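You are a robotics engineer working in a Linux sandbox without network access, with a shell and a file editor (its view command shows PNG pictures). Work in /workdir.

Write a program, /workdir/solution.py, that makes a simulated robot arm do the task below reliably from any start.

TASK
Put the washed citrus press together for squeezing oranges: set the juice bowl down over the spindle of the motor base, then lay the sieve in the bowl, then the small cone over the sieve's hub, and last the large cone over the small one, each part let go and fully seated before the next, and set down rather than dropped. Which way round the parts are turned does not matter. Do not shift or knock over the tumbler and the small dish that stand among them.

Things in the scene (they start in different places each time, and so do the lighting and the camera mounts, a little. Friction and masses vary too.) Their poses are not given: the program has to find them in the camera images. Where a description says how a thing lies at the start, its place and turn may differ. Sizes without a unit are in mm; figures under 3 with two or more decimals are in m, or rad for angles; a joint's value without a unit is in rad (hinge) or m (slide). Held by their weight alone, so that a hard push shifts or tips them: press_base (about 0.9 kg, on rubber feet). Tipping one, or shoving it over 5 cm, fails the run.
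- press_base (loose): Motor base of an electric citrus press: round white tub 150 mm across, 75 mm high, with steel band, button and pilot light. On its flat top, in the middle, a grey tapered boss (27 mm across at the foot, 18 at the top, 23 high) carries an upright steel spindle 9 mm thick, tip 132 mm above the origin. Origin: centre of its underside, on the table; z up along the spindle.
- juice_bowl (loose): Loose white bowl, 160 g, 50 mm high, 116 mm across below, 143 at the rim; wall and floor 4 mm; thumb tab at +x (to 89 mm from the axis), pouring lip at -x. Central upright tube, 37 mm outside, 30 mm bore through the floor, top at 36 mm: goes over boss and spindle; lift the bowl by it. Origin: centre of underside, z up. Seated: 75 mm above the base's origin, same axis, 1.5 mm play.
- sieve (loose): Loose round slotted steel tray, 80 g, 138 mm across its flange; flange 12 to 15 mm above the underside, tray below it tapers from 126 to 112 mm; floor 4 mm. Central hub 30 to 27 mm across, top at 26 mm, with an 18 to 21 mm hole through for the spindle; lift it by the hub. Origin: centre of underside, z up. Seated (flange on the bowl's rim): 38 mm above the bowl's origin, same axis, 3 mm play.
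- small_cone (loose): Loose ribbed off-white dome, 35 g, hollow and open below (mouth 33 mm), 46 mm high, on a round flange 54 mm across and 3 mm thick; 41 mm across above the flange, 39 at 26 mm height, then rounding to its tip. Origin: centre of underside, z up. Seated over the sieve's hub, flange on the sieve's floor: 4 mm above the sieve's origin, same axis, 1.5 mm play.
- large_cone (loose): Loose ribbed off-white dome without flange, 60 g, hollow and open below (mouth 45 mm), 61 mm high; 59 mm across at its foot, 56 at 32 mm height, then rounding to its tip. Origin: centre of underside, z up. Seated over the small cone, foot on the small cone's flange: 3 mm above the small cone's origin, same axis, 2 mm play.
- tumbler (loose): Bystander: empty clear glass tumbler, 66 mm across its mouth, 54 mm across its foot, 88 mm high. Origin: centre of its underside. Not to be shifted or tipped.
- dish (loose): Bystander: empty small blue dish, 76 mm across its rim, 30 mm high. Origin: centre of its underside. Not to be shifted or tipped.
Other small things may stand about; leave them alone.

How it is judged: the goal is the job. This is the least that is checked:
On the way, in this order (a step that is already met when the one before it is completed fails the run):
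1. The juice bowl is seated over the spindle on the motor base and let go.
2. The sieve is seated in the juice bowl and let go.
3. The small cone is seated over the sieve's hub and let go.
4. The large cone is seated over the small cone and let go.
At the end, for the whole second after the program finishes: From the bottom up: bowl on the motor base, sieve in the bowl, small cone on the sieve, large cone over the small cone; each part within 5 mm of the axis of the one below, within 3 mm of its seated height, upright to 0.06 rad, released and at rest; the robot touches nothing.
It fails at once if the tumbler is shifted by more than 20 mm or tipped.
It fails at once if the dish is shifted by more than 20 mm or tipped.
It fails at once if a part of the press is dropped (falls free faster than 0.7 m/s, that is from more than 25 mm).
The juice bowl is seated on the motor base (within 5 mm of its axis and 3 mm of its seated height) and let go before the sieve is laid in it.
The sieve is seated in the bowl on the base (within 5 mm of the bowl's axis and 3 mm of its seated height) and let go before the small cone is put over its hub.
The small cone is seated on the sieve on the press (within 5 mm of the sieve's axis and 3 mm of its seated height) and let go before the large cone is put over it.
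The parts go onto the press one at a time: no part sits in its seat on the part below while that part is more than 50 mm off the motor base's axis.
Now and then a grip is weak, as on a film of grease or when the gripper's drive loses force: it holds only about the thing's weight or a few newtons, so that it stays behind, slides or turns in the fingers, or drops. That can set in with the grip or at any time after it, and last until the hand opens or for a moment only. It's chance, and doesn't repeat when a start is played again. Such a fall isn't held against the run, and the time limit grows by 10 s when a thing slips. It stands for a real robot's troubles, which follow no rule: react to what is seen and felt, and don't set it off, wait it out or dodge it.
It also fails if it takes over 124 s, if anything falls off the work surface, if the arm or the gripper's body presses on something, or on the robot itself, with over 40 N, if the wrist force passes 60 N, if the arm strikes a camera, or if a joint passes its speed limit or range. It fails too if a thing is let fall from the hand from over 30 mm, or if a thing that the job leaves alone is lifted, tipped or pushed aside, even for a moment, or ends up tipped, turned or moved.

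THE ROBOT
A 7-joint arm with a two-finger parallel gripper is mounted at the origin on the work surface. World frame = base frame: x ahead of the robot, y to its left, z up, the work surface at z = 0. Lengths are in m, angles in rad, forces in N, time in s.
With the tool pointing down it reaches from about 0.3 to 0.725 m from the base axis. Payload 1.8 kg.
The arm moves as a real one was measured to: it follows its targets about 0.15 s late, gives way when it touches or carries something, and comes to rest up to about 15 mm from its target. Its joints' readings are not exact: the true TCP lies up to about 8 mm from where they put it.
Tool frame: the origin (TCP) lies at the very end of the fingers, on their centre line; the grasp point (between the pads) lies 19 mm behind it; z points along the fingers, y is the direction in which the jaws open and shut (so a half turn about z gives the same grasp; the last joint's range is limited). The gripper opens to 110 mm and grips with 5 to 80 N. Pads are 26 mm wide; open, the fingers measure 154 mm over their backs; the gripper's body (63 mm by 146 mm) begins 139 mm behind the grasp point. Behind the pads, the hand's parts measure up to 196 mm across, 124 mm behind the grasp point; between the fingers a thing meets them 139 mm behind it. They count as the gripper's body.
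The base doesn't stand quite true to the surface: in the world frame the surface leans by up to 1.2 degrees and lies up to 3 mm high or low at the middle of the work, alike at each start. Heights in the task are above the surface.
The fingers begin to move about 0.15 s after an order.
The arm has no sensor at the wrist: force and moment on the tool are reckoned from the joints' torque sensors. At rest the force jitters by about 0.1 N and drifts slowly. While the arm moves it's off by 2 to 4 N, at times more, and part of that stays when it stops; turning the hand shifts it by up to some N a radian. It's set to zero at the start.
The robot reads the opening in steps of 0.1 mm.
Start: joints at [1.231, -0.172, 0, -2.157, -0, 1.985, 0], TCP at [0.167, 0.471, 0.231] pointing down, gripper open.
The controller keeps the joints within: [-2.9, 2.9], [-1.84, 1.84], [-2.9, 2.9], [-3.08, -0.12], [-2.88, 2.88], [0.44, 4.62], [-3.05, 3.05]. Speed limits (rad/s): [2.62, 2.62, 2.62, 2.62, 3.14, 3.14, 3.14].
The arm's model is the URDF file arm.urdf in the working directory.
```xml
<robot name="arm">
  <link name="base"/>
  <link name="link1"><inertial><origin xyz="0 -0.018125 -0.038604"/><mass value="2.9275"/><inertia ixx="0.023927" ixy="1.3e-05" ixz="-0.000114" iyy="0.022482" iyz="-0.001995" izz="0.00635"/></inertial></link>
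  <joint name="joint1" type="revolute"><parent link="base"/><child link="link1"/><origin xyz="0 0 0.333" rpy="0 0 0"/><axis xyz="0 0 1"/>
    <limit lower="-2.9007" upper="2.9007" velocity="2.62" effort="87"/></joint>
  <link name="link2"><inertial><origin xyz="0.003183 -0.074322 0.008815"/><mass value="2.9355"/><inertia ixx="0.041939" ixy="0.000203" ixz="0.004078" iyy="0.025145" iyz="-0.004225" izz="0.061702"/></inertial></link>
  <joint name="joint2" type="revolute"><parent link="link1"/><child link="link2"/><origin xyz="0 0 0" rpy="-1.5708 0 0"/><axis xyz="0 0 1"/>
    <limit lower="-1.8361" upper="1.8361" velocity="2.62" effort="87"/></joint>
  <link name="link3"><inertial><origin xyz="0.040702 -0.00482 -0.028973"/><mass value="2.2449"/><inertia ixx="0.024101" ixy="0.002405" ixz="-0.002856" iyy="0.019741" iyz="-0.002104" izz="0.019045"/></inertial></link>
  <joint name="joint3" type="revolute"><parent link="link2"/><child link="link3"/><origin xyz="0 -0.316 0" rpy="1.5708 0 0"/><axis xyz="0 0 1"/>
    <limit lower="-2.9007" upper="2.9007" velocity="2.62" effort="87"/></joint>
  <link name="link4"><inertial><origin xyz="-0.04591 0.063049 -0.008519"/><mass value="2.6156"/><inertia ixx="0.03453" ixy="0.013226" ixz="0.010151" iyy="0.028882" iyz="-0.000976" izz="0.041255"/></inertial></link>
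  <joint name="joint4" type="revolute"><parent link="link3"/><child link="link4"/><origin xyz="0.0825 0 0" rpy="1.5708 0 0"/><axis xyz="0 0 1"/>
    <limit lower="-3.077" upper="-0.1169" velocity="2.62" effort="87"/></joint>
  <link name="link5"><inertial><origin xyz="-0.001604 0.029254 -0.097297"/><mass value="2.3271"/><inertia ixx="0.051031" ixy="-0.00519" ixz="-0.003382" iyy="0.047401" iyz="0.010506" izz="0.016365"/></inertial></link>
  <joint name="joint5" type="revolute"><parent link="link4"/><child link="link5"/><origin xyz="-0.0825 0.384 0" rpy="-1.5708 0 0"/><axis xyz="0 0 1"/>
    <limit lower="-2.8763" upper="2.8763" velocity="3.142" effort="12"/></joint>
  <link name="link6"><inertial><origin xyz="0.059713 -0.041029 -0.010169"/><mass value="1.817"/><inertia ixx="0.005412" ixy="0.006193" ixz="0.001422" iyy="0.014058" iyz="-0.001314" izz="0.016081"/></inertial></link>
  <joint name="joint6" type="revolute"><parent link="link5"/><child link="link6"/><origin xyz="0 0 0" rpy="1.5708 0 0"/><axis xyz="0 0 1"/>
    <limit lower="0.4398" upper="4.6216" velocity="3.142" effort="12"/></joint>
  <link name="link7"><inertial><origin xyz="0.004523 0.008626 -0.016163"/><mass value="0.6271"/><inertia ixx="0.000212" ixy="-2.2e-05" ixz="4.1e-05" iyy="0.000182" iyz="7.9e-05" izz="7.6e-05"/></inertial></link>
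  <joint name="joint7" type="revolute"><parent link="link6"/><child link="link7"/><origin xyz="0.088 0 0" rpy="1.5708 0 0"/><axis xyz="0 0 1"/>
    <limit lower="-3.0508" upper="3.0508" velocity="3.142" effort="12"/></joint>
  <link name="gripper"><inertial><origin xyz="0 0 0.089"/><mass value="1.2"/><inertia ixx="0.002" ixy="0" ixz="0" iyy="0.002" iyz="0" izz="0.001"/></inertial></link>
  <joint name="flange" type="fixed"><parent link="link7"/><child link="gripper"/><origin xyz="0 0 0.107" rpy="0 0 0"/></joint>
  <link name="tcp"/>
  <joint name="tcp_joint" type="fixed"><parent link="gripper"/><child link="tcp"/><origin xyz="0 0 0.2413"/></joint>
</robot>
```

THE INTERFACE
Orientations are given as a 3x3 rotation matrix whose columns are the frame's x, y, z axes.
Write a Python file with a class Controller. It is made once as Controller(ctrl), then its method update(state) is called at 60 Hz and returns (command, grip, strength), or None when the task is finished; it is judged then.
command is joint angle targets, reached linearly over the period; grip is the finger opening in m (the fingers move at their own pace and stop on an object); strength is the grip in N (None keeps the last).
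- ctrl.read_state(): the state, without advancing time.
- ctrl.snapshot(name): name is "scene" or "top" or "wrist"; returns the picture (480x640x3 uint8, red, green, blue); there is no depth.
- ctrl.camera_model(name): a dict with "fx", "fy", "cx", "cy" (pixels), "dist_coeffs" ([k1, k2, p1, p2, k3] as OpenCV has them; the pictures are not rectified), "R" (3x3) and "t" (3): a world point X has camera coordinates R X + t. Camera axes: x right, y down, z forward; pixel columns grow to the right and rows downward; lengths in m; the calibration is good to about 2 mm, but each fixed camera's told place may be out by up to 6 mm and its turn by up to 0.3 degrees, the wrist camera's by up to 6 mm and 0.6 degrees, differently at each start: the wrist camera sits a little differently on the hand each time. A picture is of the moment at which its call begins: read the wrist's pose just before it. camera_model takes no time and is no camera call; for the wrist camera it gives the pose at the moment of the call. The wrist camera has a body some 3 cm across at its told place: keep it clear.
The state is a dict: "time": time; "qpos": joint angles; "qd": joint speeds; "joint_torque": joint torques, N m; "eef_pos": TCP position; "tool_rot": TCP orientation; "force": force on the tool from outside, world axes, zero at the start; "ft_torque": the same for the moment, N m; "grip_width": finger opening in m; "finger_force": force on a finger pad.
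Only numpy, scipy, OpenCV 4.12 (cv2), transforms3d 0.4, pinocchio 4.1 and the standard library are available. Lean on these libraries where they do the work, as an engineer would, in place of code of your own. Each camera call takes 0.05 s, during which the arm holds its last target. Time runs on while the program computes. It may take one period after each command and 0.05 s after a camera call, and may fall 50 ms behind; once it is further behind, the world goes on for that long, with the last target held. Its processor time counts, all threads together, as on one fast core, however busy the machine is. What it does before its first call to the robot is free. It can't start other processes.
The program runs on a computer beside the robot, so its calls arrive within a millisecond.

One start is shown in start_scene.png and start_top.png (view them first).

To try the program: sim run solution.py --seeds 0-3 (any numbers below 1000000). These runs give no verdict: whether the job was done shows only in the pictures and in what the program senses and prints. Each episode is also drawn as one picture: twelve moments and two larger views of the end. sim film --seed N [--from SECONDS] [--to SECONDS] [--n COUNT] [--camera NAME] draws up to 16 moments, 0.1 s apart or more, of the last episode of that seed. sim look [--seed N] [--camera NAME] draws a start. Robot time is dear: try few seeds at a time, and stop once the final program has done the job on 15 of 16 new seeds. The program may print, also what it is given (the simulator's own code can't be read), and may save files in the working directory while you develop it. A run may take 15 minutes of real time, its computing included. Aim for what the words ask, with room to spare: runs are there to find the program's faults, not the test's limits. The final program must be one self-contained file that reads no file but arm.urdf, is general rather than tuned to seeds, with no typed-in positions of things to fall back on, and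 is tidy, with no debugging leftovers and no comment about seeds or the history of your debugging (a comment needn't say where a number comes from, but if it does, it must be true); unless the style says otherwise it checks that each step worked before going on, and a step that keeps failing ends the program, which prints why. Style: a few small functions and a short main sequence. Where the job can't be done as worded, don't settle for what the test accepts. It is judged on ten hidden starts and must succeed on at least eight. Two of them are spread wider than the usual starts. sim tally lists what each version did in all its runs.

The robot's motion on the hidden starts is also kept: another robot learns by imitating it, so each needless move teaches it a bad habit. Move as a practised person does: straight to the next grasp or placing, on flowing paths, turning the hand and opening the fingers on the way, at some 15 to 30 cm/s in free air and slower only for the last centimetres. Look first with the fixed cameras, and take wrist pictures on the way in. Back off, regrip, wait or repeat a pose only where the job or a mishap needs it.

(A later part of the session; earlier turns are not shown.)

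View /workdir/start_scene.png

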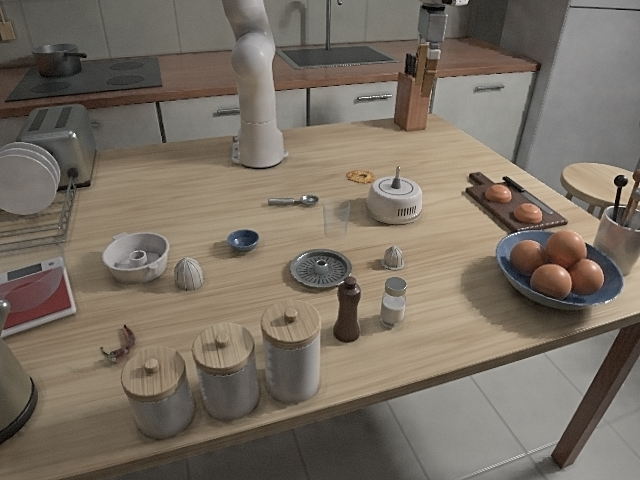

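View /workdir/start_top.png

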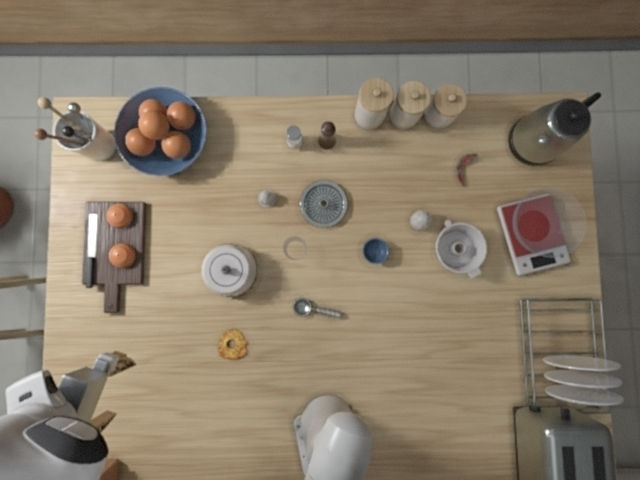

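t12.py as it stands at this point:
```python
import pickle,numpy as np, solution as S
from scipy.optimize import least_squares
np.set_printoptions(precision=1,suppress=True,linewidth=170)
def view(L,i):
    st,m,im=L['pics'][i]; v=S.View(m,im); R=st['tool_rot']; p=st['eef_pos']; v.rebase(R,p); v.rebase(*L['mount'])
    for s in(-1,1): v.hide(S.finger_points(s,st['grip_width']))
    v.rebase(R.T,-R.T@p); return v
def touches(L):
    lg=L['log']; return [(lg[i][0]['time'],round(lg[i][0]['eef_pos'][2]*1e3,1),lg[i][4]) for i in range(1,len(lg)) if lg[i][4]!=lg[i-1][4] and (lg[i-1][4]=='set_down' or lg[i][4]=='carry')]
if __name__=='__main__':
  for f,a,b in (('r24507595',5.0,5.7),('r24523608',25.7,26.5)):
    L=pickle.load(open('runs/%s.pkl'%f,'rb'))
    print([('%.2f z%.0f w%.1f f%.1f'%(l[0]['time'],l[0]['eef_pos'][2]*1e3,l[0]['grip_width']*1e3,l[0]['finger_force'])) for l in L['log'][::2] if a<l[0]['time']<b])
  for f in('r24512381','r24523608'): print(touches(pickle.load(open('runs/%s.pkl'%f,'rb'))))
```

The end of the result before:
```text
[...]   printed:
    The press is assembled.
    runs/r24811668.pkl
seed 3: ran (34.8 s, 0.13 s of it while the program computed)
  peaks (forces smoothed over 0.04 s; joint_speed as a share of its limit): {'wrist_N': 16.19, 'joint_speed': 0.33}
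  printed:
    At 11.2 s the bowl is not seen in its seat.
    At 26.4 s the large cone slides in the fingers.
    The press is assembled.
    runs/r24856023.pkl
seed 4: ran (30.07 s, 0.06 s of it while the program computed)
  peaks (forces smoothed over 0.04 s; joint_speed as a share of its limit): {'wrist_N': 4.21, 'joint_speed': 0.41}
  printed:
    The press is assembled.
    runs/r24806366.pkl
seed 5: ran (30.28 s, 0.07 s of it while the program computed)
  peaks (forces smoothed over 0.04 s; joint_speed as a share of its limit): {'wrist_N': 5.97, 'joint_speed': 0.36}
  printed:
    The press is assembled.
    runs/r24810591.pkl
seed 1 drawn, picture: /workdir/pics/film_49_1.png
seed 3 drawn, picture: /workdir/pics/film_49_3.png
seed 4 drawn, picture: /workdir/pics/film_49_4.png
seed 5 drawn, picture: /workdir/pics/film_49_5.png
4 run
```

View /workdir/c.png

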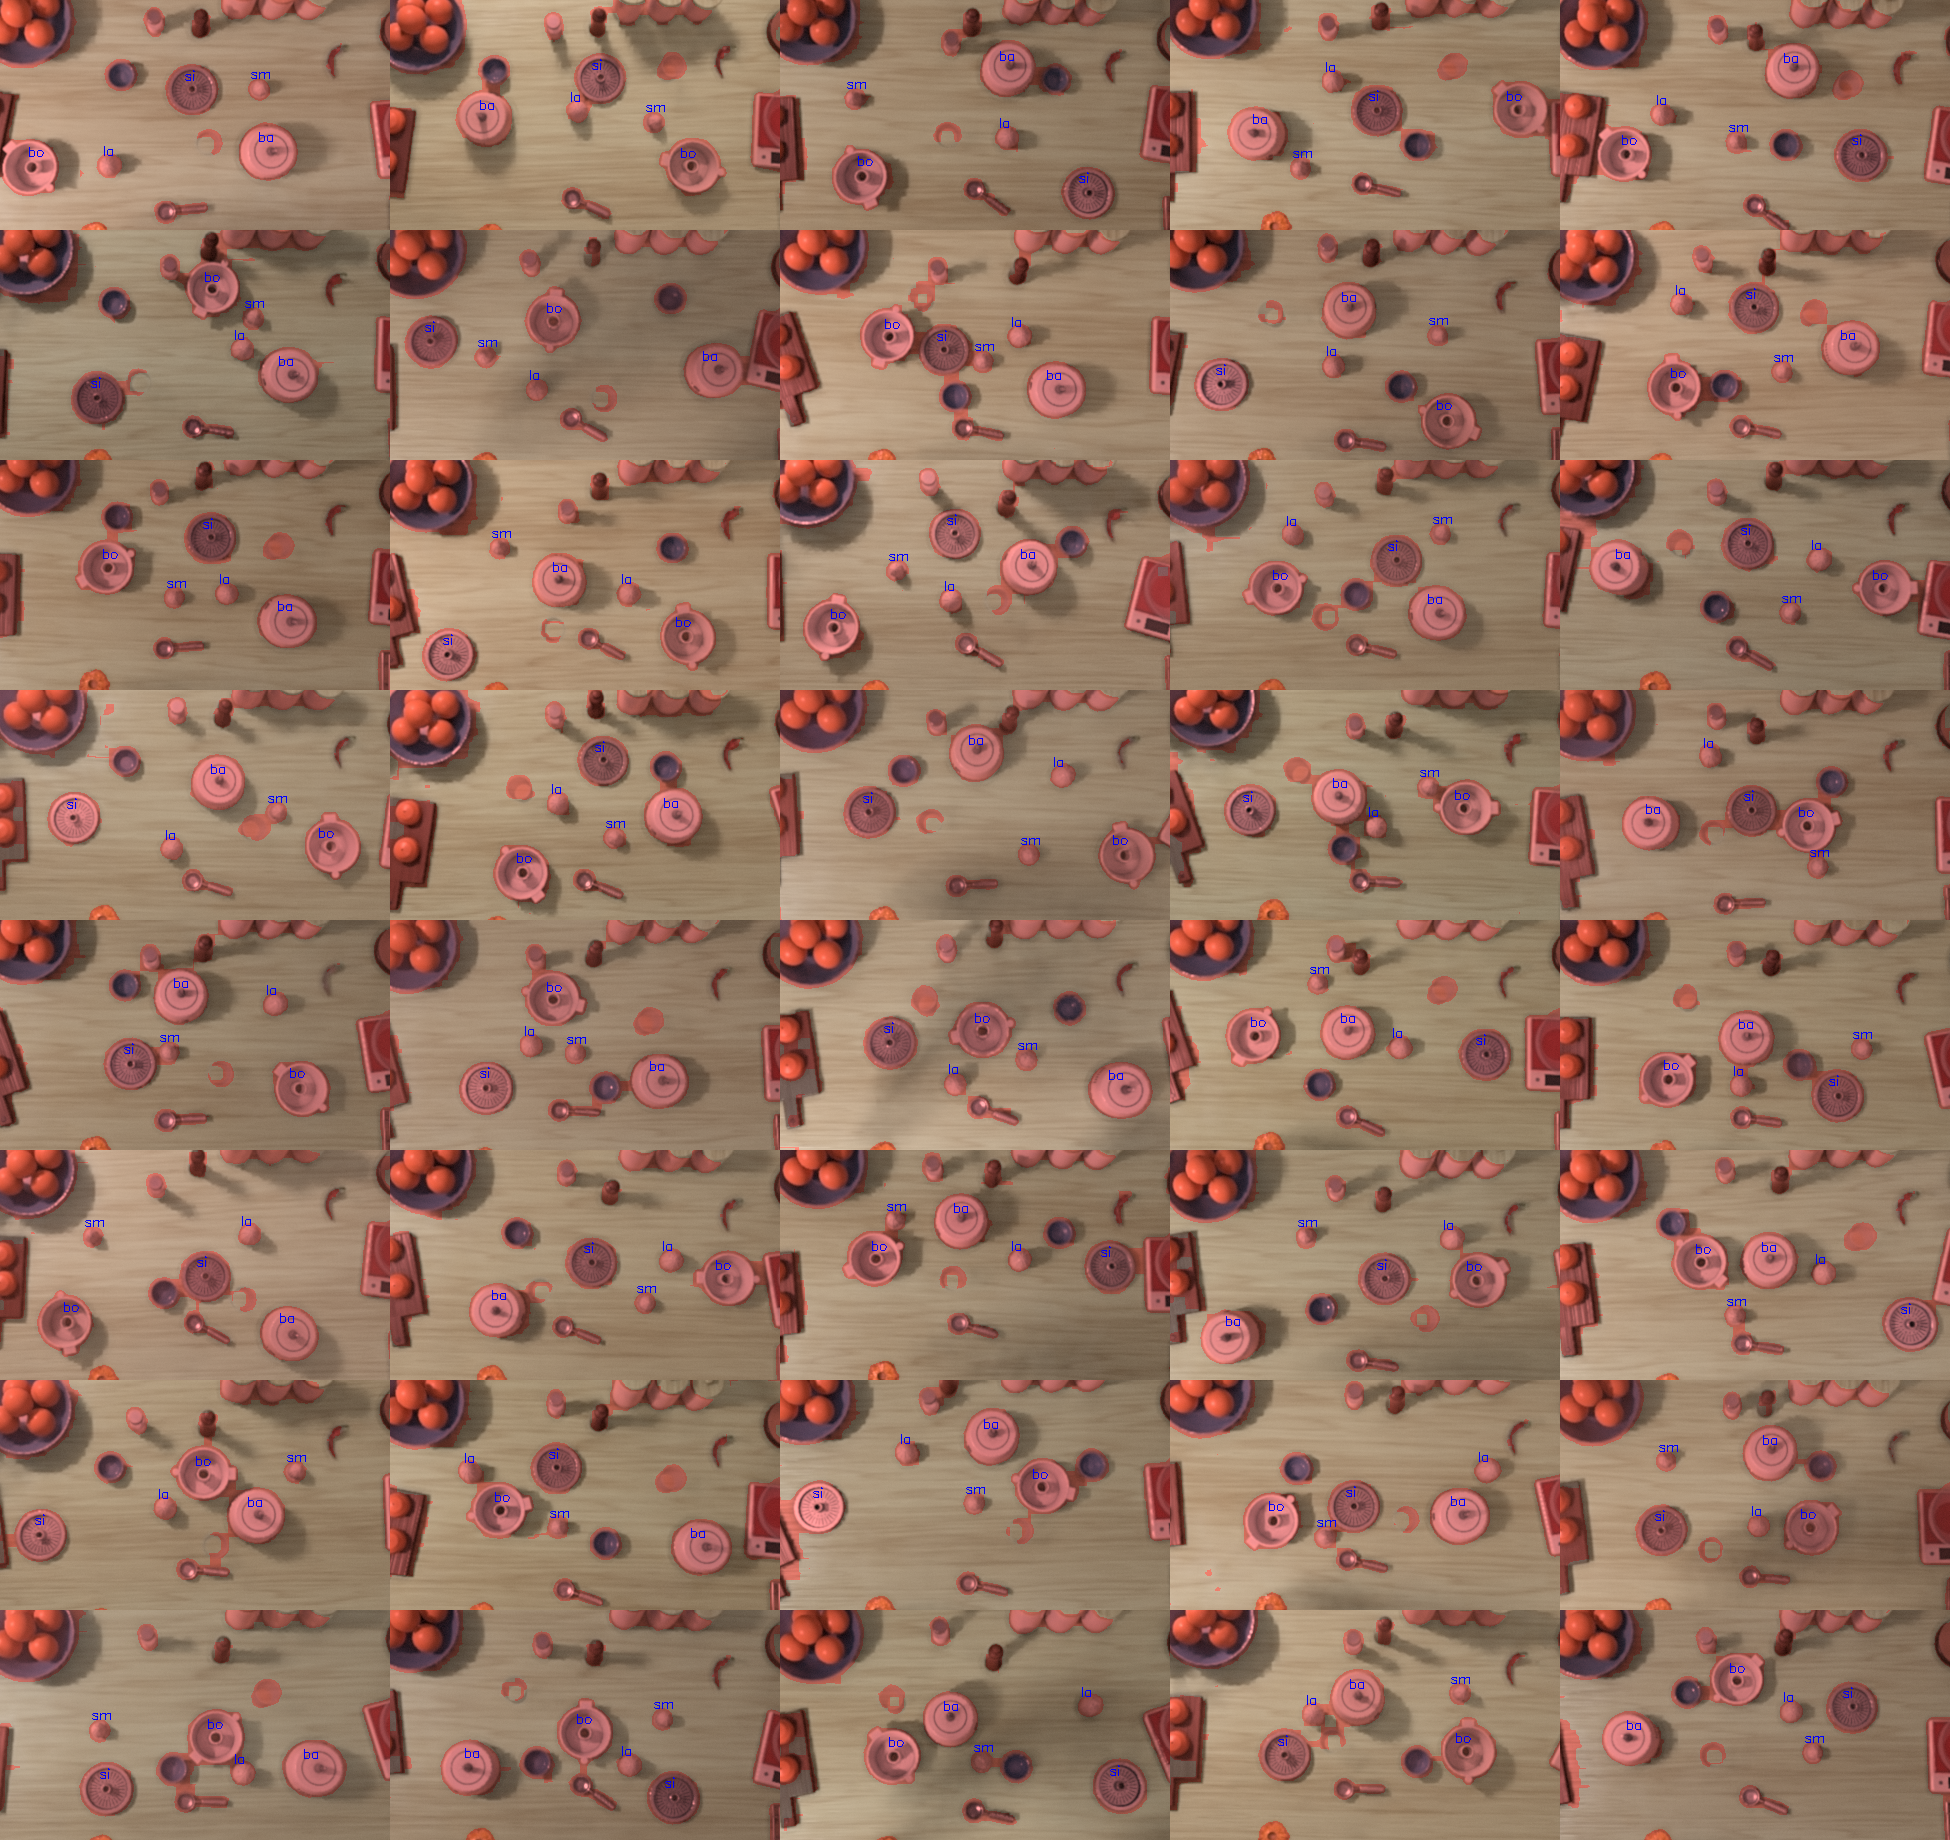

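```bash
cd /workdir; python rep.py runs/r24856023.pkl
```

View /workdir/a.png

View /workdir/b.png

View /workdir/pics/film_49_3.png

```text
[((0.0), 'approach'), ((4.41), 'grip'), ((5.61), 'carry'), ((9.48), 'set_down'), ((10.64), 'let_go'), ((11.22), 'recover'), ((11.39), 'approach'), ((13.48), 'grip'), ((14.43), 'carry'), ((16.75), 'set_down'), ((17.33), 'let_go'), ((17.93), 'approach'), ((19.15), 'grip'), ((20.28), 'carry'), ((21.83), 'set_down'), ((22.67), 'let_go'), ((23.25), 'approach'), ((24.8), 'grip'), ((26.1), 'carry'), ((26.45), 'recover'), ((26.92), 'approach'), ((27.05), 'grip'), ((29.07), 'carry'), ((31.03), 'set_down'), ((32.28), 'let_go'), ((32.87), 'move_until')]
 1  4.17 bowl       ok  [ 560.9 -422.5   12.8] d [-7.3 -0.3 12.8] tool [-13.9   4.1 142.1] yaw 1.23 seen 0.88 sup 0.55 cpu 43
 2  4.41 bowl       ok  [ 561.2 -422.3   12.7] d [ 0.3  0.2 -0. ] tool [ -1.2  -5.  106.7] yaw 1.23 seen 0.89 sup 0.55 cpu 4
 3  5.97 bowl       ok  [ 561.8 -420.4   28.4] d [ 0.4  2.1 -1. ] tool [ 2.3 -0.5 13.2] yaw 1.23 seen 0.64 sup 0.42 cpu 7
 4  8.89 bowl       ok  [491.1 200.4 162.1] d [ 0.1  0.1 -0.5] tool [ 2.4 -0.4 13.7] yaw 1.23 seen 0.64 sup 0.47 cpu 7
 4  8.89 base       ok  [481.6 315.8 -11.8] d [  7.2  -5.  -11.8] tool [107.5 -48.5 187.7] yaw 1.23 seen 0.84 sup 0.62 cpu 41
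 5  9.01 bowl       ok  [487.2 230.8 162.1] d [ 0.  -0.2 -0.1] tool [ 2.2 -0.3 13.8] yaw 1.23 seen 0.64 sup 0.48 cpu 7
 5  9.01 base       ok  [482.5 315.2 -10.8] d [ 0.9 -0.6  1. ] tool [ 79.7 -33.4 186.8] yaw 1.23 seen 0.64 sup 0.56 cpu 3
 6 11.22 bowl       ok  [483.6 316.5  72.4] d [1.1 1.3 8.2] tool [ 3.3 -0.5 28.7] yaw 1.23 seen 0.86 sup 0.47 cpu 4
 7 11.39 bowl       ok  [483.7 315.7  71.8] d [1.1 2.7 7.6] tool [ 2.8  0.1 62.9] yaw 1.23 seen 0.88 sup 0.50 cpu 118
 8 13.02 sieve      ok  [557.3 -23.6   1.8] d [ 6.5 -4.9  1.8] tool [-16.  17. 151.] yaw 1.23 seen 0.85 sup 0.86 cpu 27
 9 13.48 sieve      ok  [556.8 -22.3   2.1] d [-0.5  1.4  0.3] tool [-0.4 -0.6 80.8] yaw 1.23 seen 0.84 sup 0.80 cpu 3
10 14.78 sieve      ok  [557.9 -20.6  19.6] d [0.7 1.3 0.6] tool [ 1.8 -0.   8.3] yaw 1.23 seen 0.68 sup 0.70 cpu 3
11 16.28 sieve      ok  [504.7 225.3 163.7] d [-0.   0.  -1.6] tool [ 1.9 -0.1  9.9] yaw 1.23 seen 0.69 sup 0.68 cpu 3
12 17.93 sieve      ok  [484.2 314.9 109.5] d [ 1.7 -0.3  7.3] tool [ 1.8  0.7 23.9] yaw 1.23 seen 0.81 sup 0.72 cpu 3
13 18.78 small cone ok  [389.9 193.7  -5.9] d [11.6 -3.4 -5.9] tool [-15.2   6.4 162.6] yaw 1.23 seen 1.00 sup 0.80 cpu 27
14 19.15 small cone ok  [388.6 195.1  -5.8] d [-1.3  1.4  0.1] tool [ -1.6  -3.5 100.2] yaw 1.23 seen 1.00 sup 0.83 cpu 4
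15 20.62 small cone ok  [389.4 196.5  13. ] d [0.7 1.3 2.7] tool [ 0.9 -0.1  4.5] yaw 1.23 seen 0.61 sup 0.79 cpu 3
16 21.40 small cone ok  [427.1 243.9 169. ] d [0.4 0.2 0.5] tool [1.3 0.3 4. ] yaw 1.23 seen 0.58 sup 0.68 cpu 3
17 21.72 sieve      ok  [484.5 314.3 109.5] d [ 0.3 -0.6 -0. ] tool [15.8  5.4 50.7] yaw 1.23 seen 0.48 sup 0.76 cpu 3
18 23.25 small cone ok  [487.5 313.4 112.8] d [ 3.  -0.9 -0.6] tool [ 1.   3.4 20.2] yaw 1.23 seen 1.00 sup 0.69 cpu 3
19 24.55 large cone ok  [641.2 102.2  -4.3] d [ 7.3 -9.6 -4.3] tool [-11.1  25.2 158.1] yaw 1.07 seen 1.00 sup 0.75 cpu 31
20 24.80 large cone ok  [639.9 102.8  -4.5] d [-1.3  0.6 -0.2] tool [ -3.4   4.7 117.8] yaw 1.06 seen 1.00 sup 0.66 cpu 3
21 26.45 large cone ok  [642.4 104.9  -1. ] d [  2.2   2.  -12.8] tool [ 2.7  0.3 23.7] yaw 1.06 seen 0.68 sup 0.72 cpu 3
22 26.92 large cone ok  [646.7 105.7  -2.6] d [8.2 2.7 1.9] tool [ 6.3  5.8 39.4] yaw 1.06 seen 1.00 sup 0.57 cpu 7
23 26.98 large cone ok  [646.5 105.7  -2.4] d [-0.1  0.   0.2] tool [ 6.5  6.  34.7] yaw 1.06 seen 1.00 sup 0.54 cpu 27
24 27.05 large cone ok  [646.5 105.8  -2.1] d [-0.1  0.1  0.2] tool [ 5.9  5.  33.9] yaw 1.06 seen 1.00 sup 0.58 cpu 0
25 29.42 large cone ok  [646.8 105.4  13.8] d [-0.  -0.4  0.5] tool [-0.7  0.3 10.2] yaw 0.88 seen 0.67 sup 0.61 cpu 4
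26 30.62 large cone ok  [540.4 241.9 186.2] d [0.1 0.2 0.8] tool [-0.5  0.2  9.5] yaw 0.88 seen 0.65 sup 0.59 cpu 3
27 30.93 sieve      ok  [486.4 312.8 109.4] d [ 1.9 -1.5 -0. ] tool [  3.3 -12.7  79.4] yaw 0.88 seen 0.41 sup 0.73 cpu 4
28 32.87 large cone ok  [487.2 312.3 113.3] d [ 0.9 -0.4 -3.1] tool [-0.9  0.4 24.9] yaw 0.88 seen 1.00 sup 0.59 cpu 3
```

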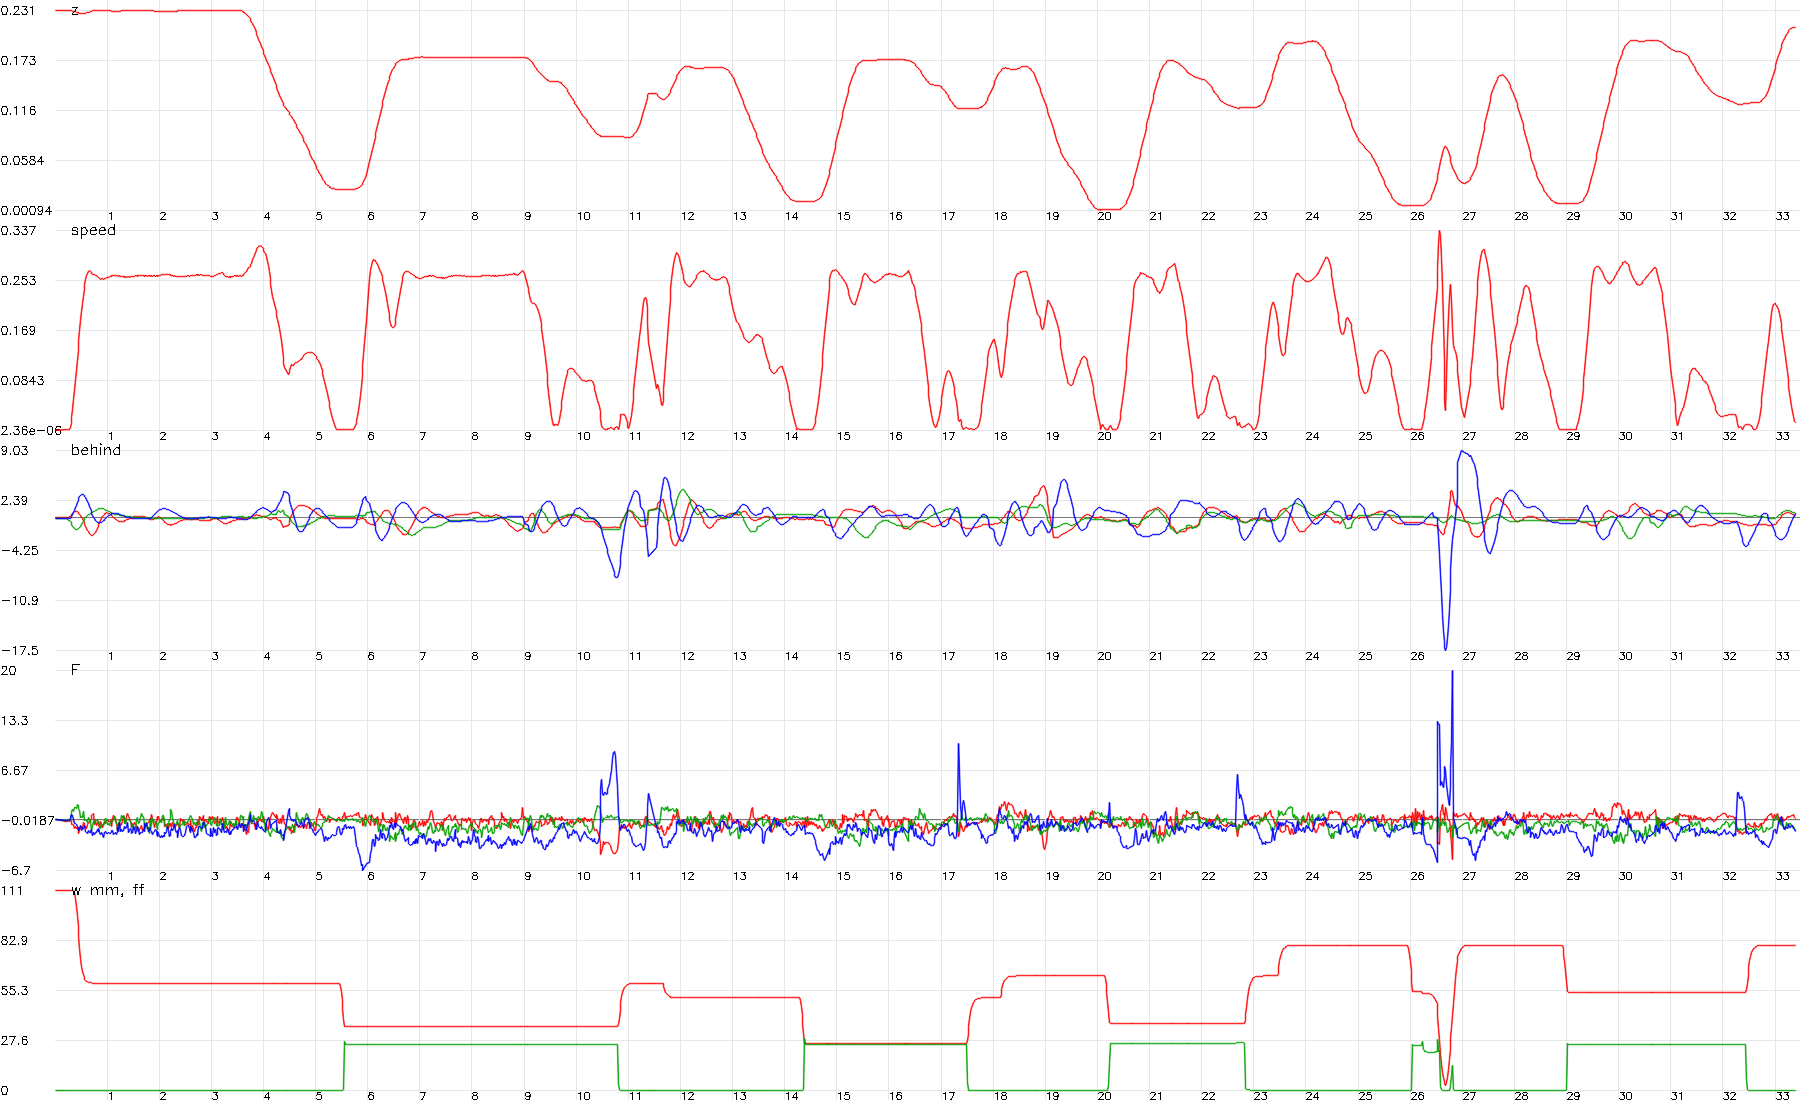

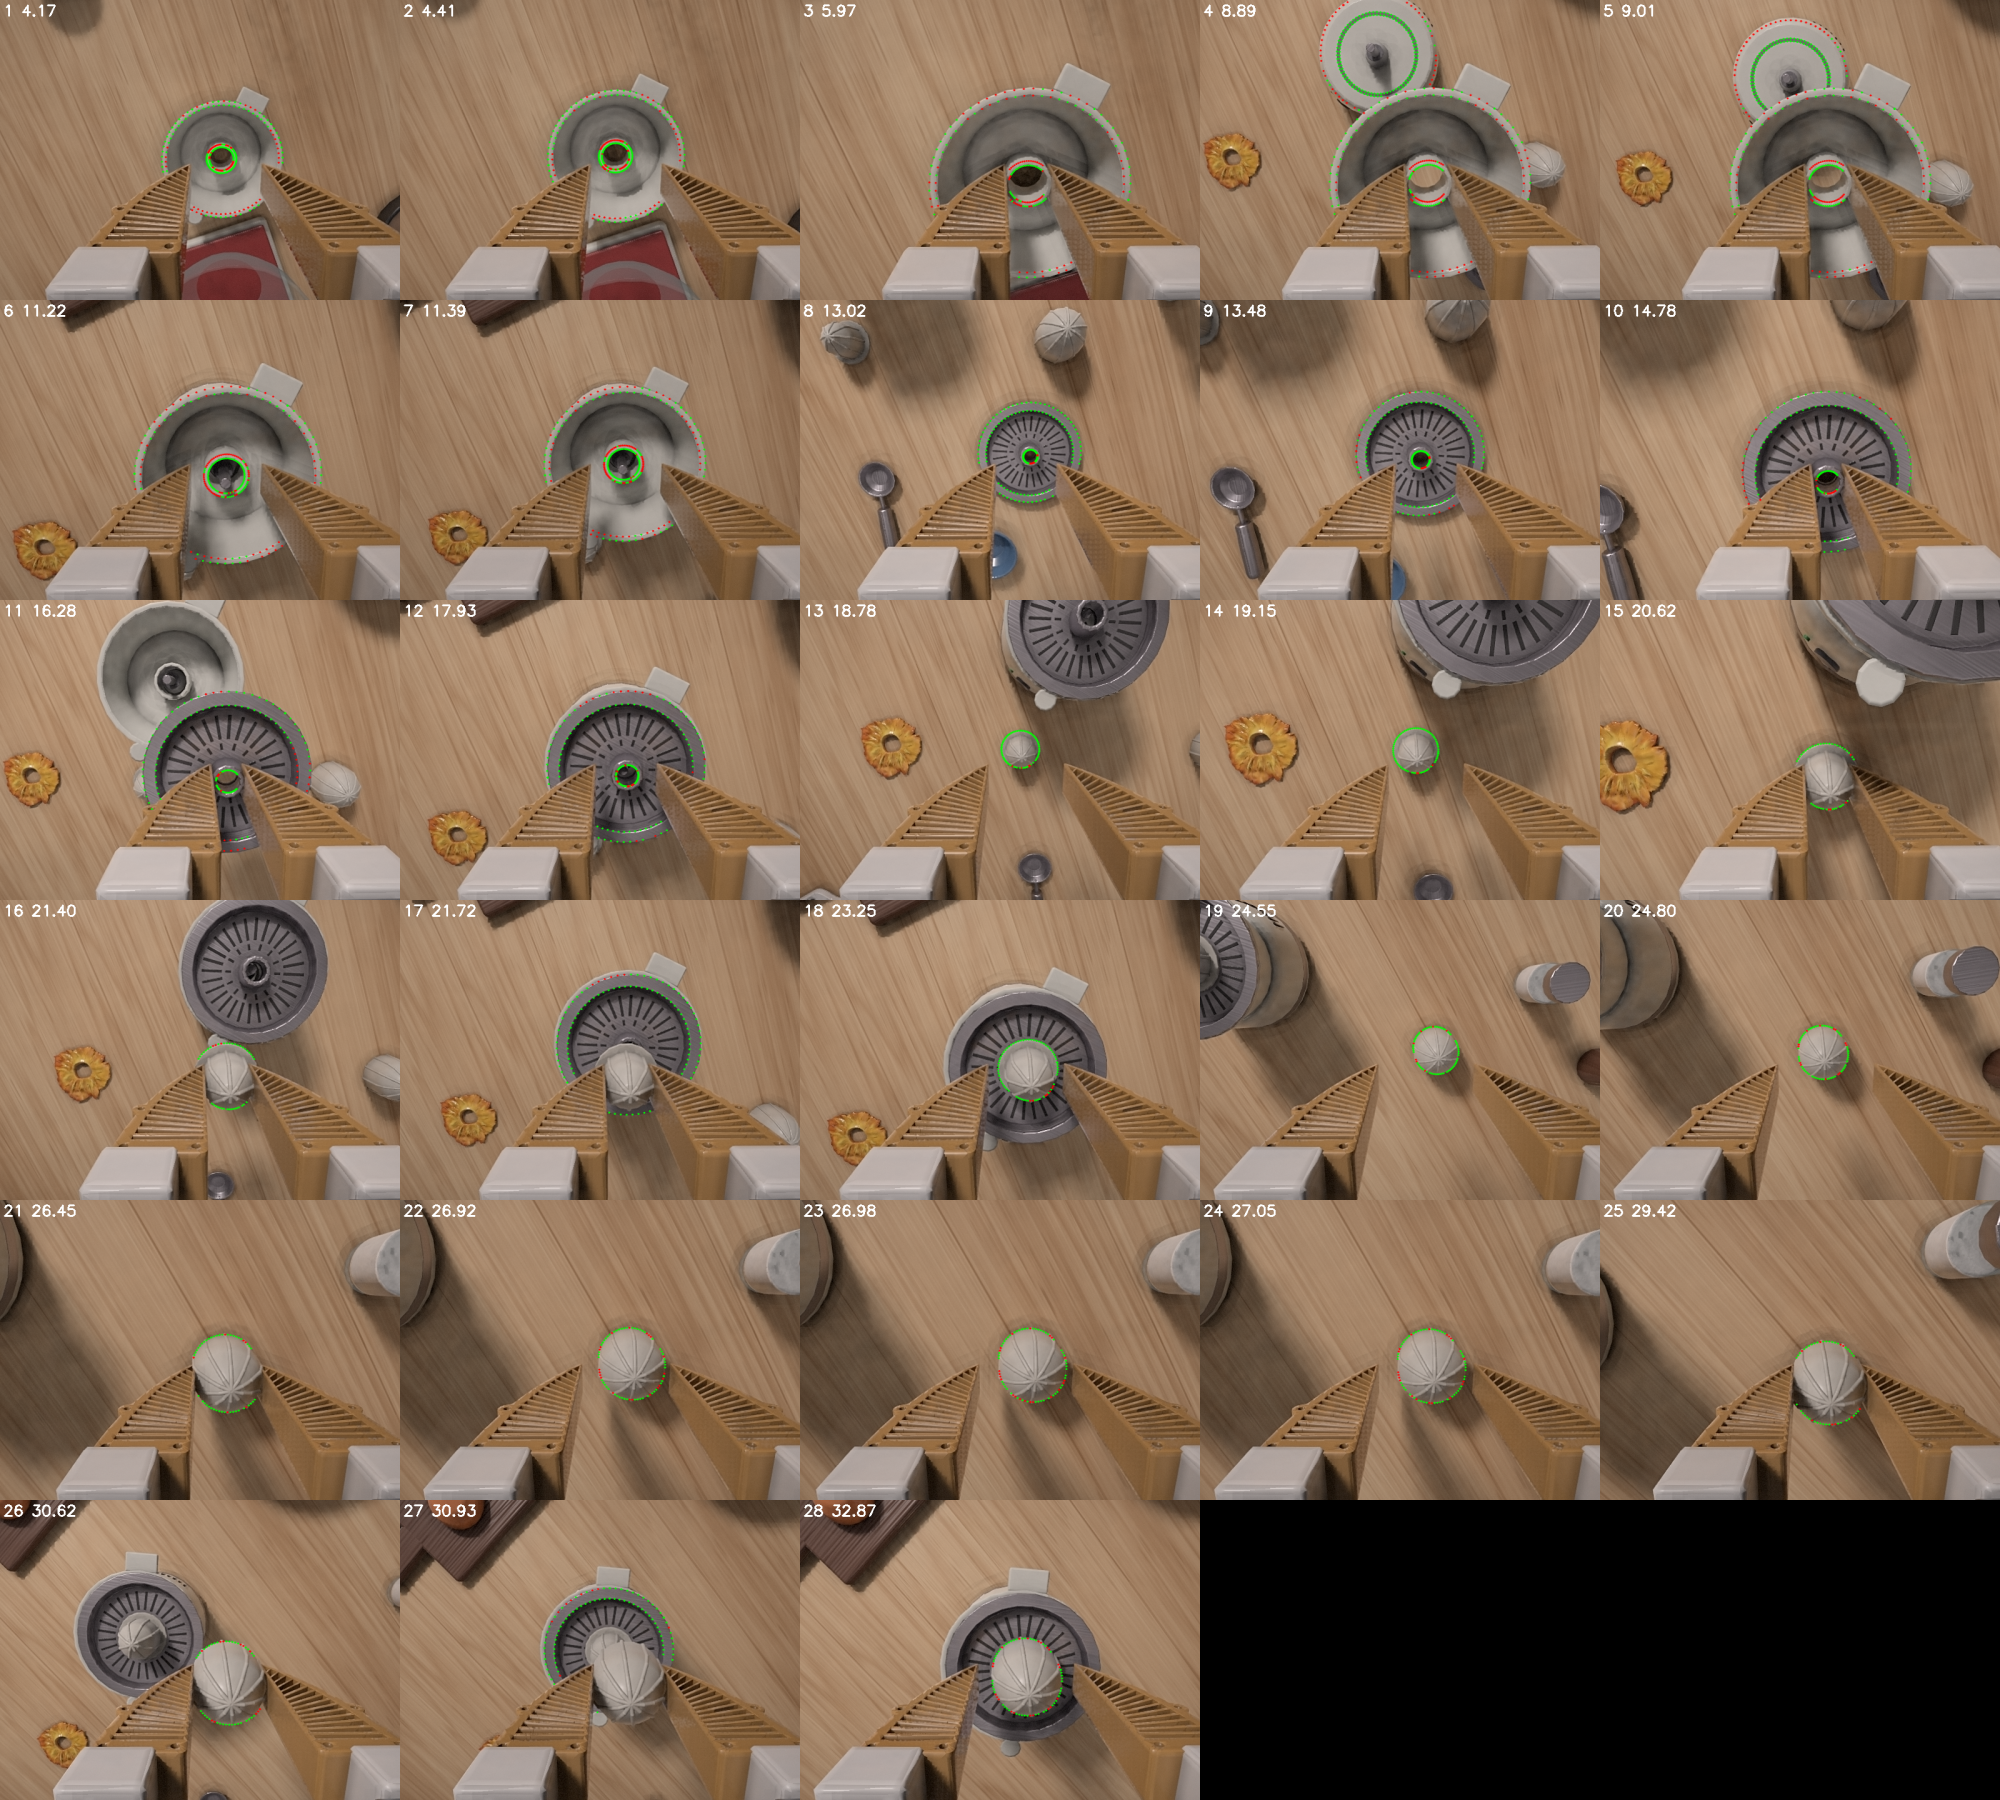

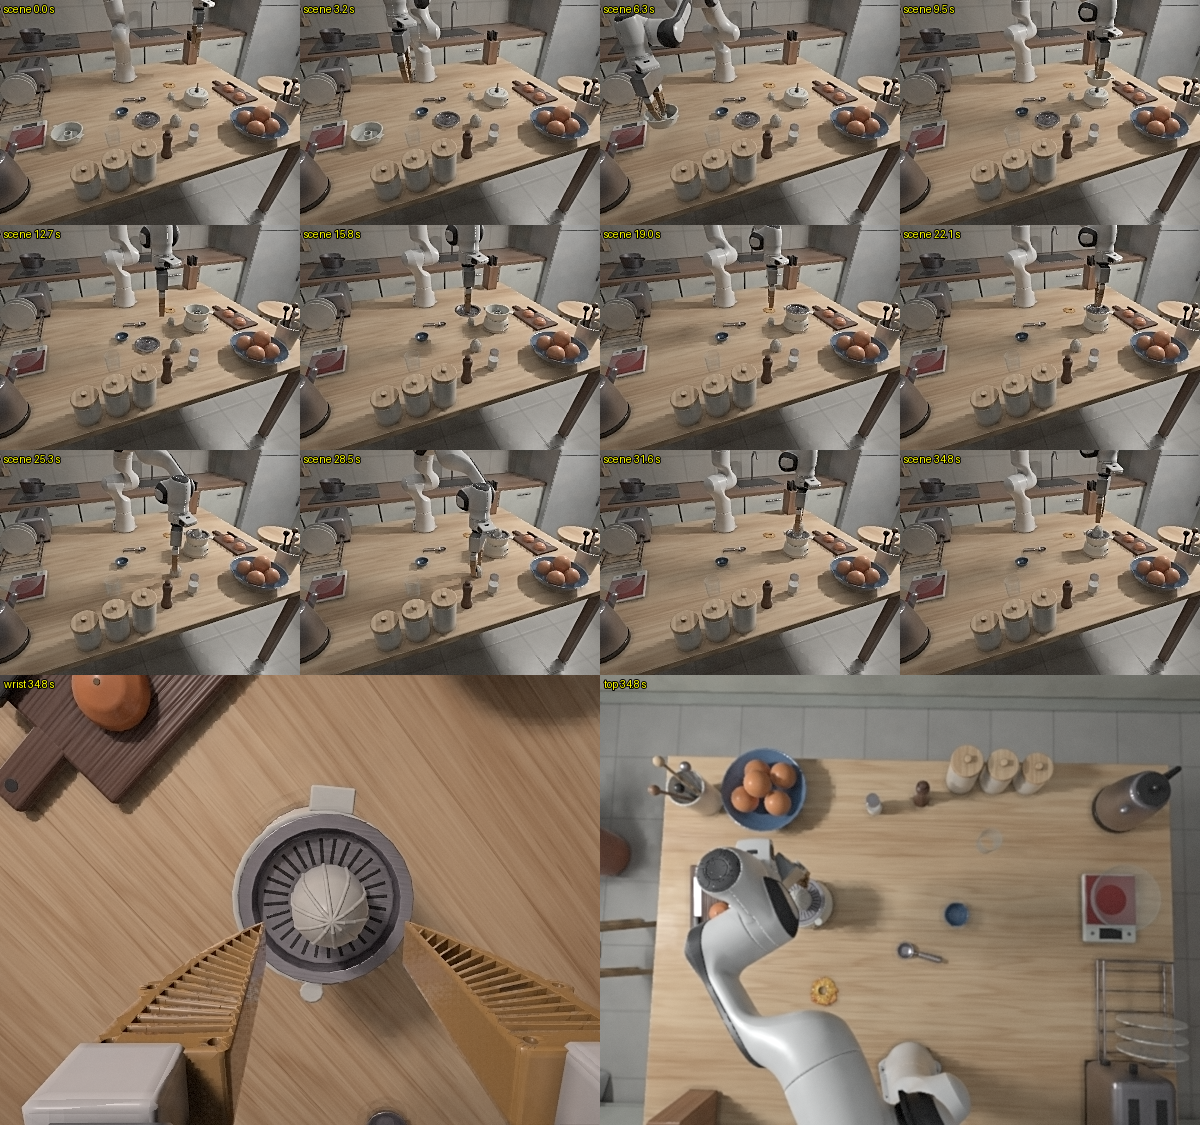

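```bash
cd /workdir; cat > t16.py <<'E'
from t12 import *; import glob,cv2
from scipy.optimize import least_squares
ims=[]
for f in sorted(glob.glob('runs/*')):
    L=pickle.load(open(f,'rb')); rel=[m for m in L['meas'] if m['name']=='bowl' and .06<m['x'][2]<.1]
    if not rel: continue
    for m in L['meas']:
        if m['name']=='base' and m['pos'] is not None:
            v=view(L,m['pic']); P=S.circles([(44.8,75)])+m['x']; px=v.project(P); n=S.normals(np.roll(px,1,0)-np.roll(px,-1,0))
            r=np.arange(-6,6,.1); prof=S.sample(v.image,px[:,None]+r[:,None]*n[:,None])[...,1]; ok=m['seen'][72:144]&np.isfinite(prof).all(1)
            w=np.clip(np.nanmax(prof,1,keepdims=True)-prof-.2,0,None); c=(w*r).sum(1)/w.sum(1); ok&=np.isfinite(c)&(np.abs(c)<3)
            A=np.c_[np.ones(72),S.CIRCLE,np.cos(2*S.ANGLES),np.sin(2*S.ANGLES)]
            st=L['pics'][m['pic']][0]
            print(f,m['pic'],(m['x']-rel[0]['x']+[0,0,.075])*1e3,np.round(m['s'].reshape(3,-1).mean(1)*10),np.linalg.lstsq(A[ok],c[ok])[0]*10,ok.sum())
            if '6023' in f or '12381' in f:
                c=px.mean(0).astype(int); im=cv2.resize(np.pad(L['pics'][m['pic']][2],((200,200),(200,200),(0,0)))[c[1]+85:c[1]+315,c[0]+85:c[0]+315,::-1],None,fx=4,fy=4,interpolation=cv2.INTER_CUBIC)
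                for p in m['px']: cv2.circle(im,tuple(((p-c+115.5)*4).astype(int)),2,(0,255,0),-1)
                ims.append(im)
    for m in L['meas']:
        if m['name']=='small cone' and .1<m['x'][2]<.135:
            v=view(L,m['pic']); p=S.measure(v,'sieve',m['x']-[0,0,.004],9); prev=[k for k in L['meas'] if k['name']=='sieve' and k['pic']<m['pic']][-1]
            print('     cone-sieve',(m['x']-p)*1e3,'sieve - aimed',(p-prev['x'])*1e3)
cv2.imwrite('a.png',np.hstack([ims[0],ims[2]]))
E
python t16.py 2>/dev/null
```

View /workdir/a.png

```text
runs/r24173666.pkl 4 [ 1.9 -2.6 -2.4] [3. 7. 6.] [ 0.1  0.9  0.9 -4.   0.9] 60
runs/r24173666.pkl 5 [ 1.  -1.3 -1.1] [2. 4. 4.] [-2.   2.5 -1.4 -2.8  0.8] 35
runs/r24512381.pkl 4 [ 2.2 -3.2 -1.9] [3. 8. 7.] [-0.1  0.8  0.5 -4.4  0.8] 72
runs/r24512381.pkl 5 [ 1.  -2.1 -1.3] [2. 4. 4.] [-4.1  4.7 -3.8 -2.2  2.3] 38
     cone-sieve [ 0.9 -0.8  9.8] sieve - aimed [0.4 0.6 0.6]
runs/r24523608.pkl 4 [ 1.9 -7.  -8.5] [2. 3. 5.] [11.5 11.2 24.9 -2.  -0.5] 46
runs/r24523608.pkl 5 [ 1.3 -2.8 -2. ] [2. 4. 4.] [-0.1  1.5  1.7 -2.2 -1. ] 36
     cone-sieve [ 0.8 -0.6  8.8] sieve - aimed [-0.2  0.7  0.9]
runs/r24806366.pkl 4 [ 2.  -2.  -2.3] [2. 7. 7.] [ 0.5 -0.3  1.1 -3.7 -1.3] 64
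runs/r24806366.pkl 5 [ 0.6 -1.6 -1.7] [2. 4. 4.] [-2.1  3.8 -0.5 -2.6 -0.2] 38
     cone-sieve [-0.8 -0.2  3.5] sieve - aimed [-0.1  0.3 -0.4]
runs/r24810591.pkl 4 [-0.7 -3.4 -2.1] [3. 7. 7.] [ 0.3  1.4  1.9 -2.2  4.5] 59
runs/r24810591.pkl 5 [-0.8 -2.3 -3.2] [2. 4. 4.] [ 0.4  2.6  1.3 -0.6  3.1] 36
     cone-sieve [ 1.3 -0.2  6.7] sieve - aimed [ 0.2  0.6 -2.1]
runs/r24811668.pkl 4 [-1.5 -0.3 -7.9] [1. 5. 5.] [-2.   1.3  4.8  2.  -0.6] 48
runs/r24811668.pkl 5 [-0.7 -0.9 -7.5] [0. 4. 4.] [-0.5 -0.1  0.6  0.3 -0.4] 47
     cone-sieve [ 1.6 -2.3 -0.5] sieve - aimed [0.3 0.9 1.5]
runs/r24856023.pkl 4 [-2.1 -0.7 -9.1] [1. 8. 7.] [-0.1  0.4 -0.2  1.3  1.3] 72
runs/r24856023.pkl 5 [-1.1 -1.3 -8.2] [0. 5. 5.] [-0.8 -0.8  0.4  0.8  0.1] 47
     cone-sieve [ 1.4 -0.7  2.9] sieve - aimed [ 1.7 -0.2  0.4]
```

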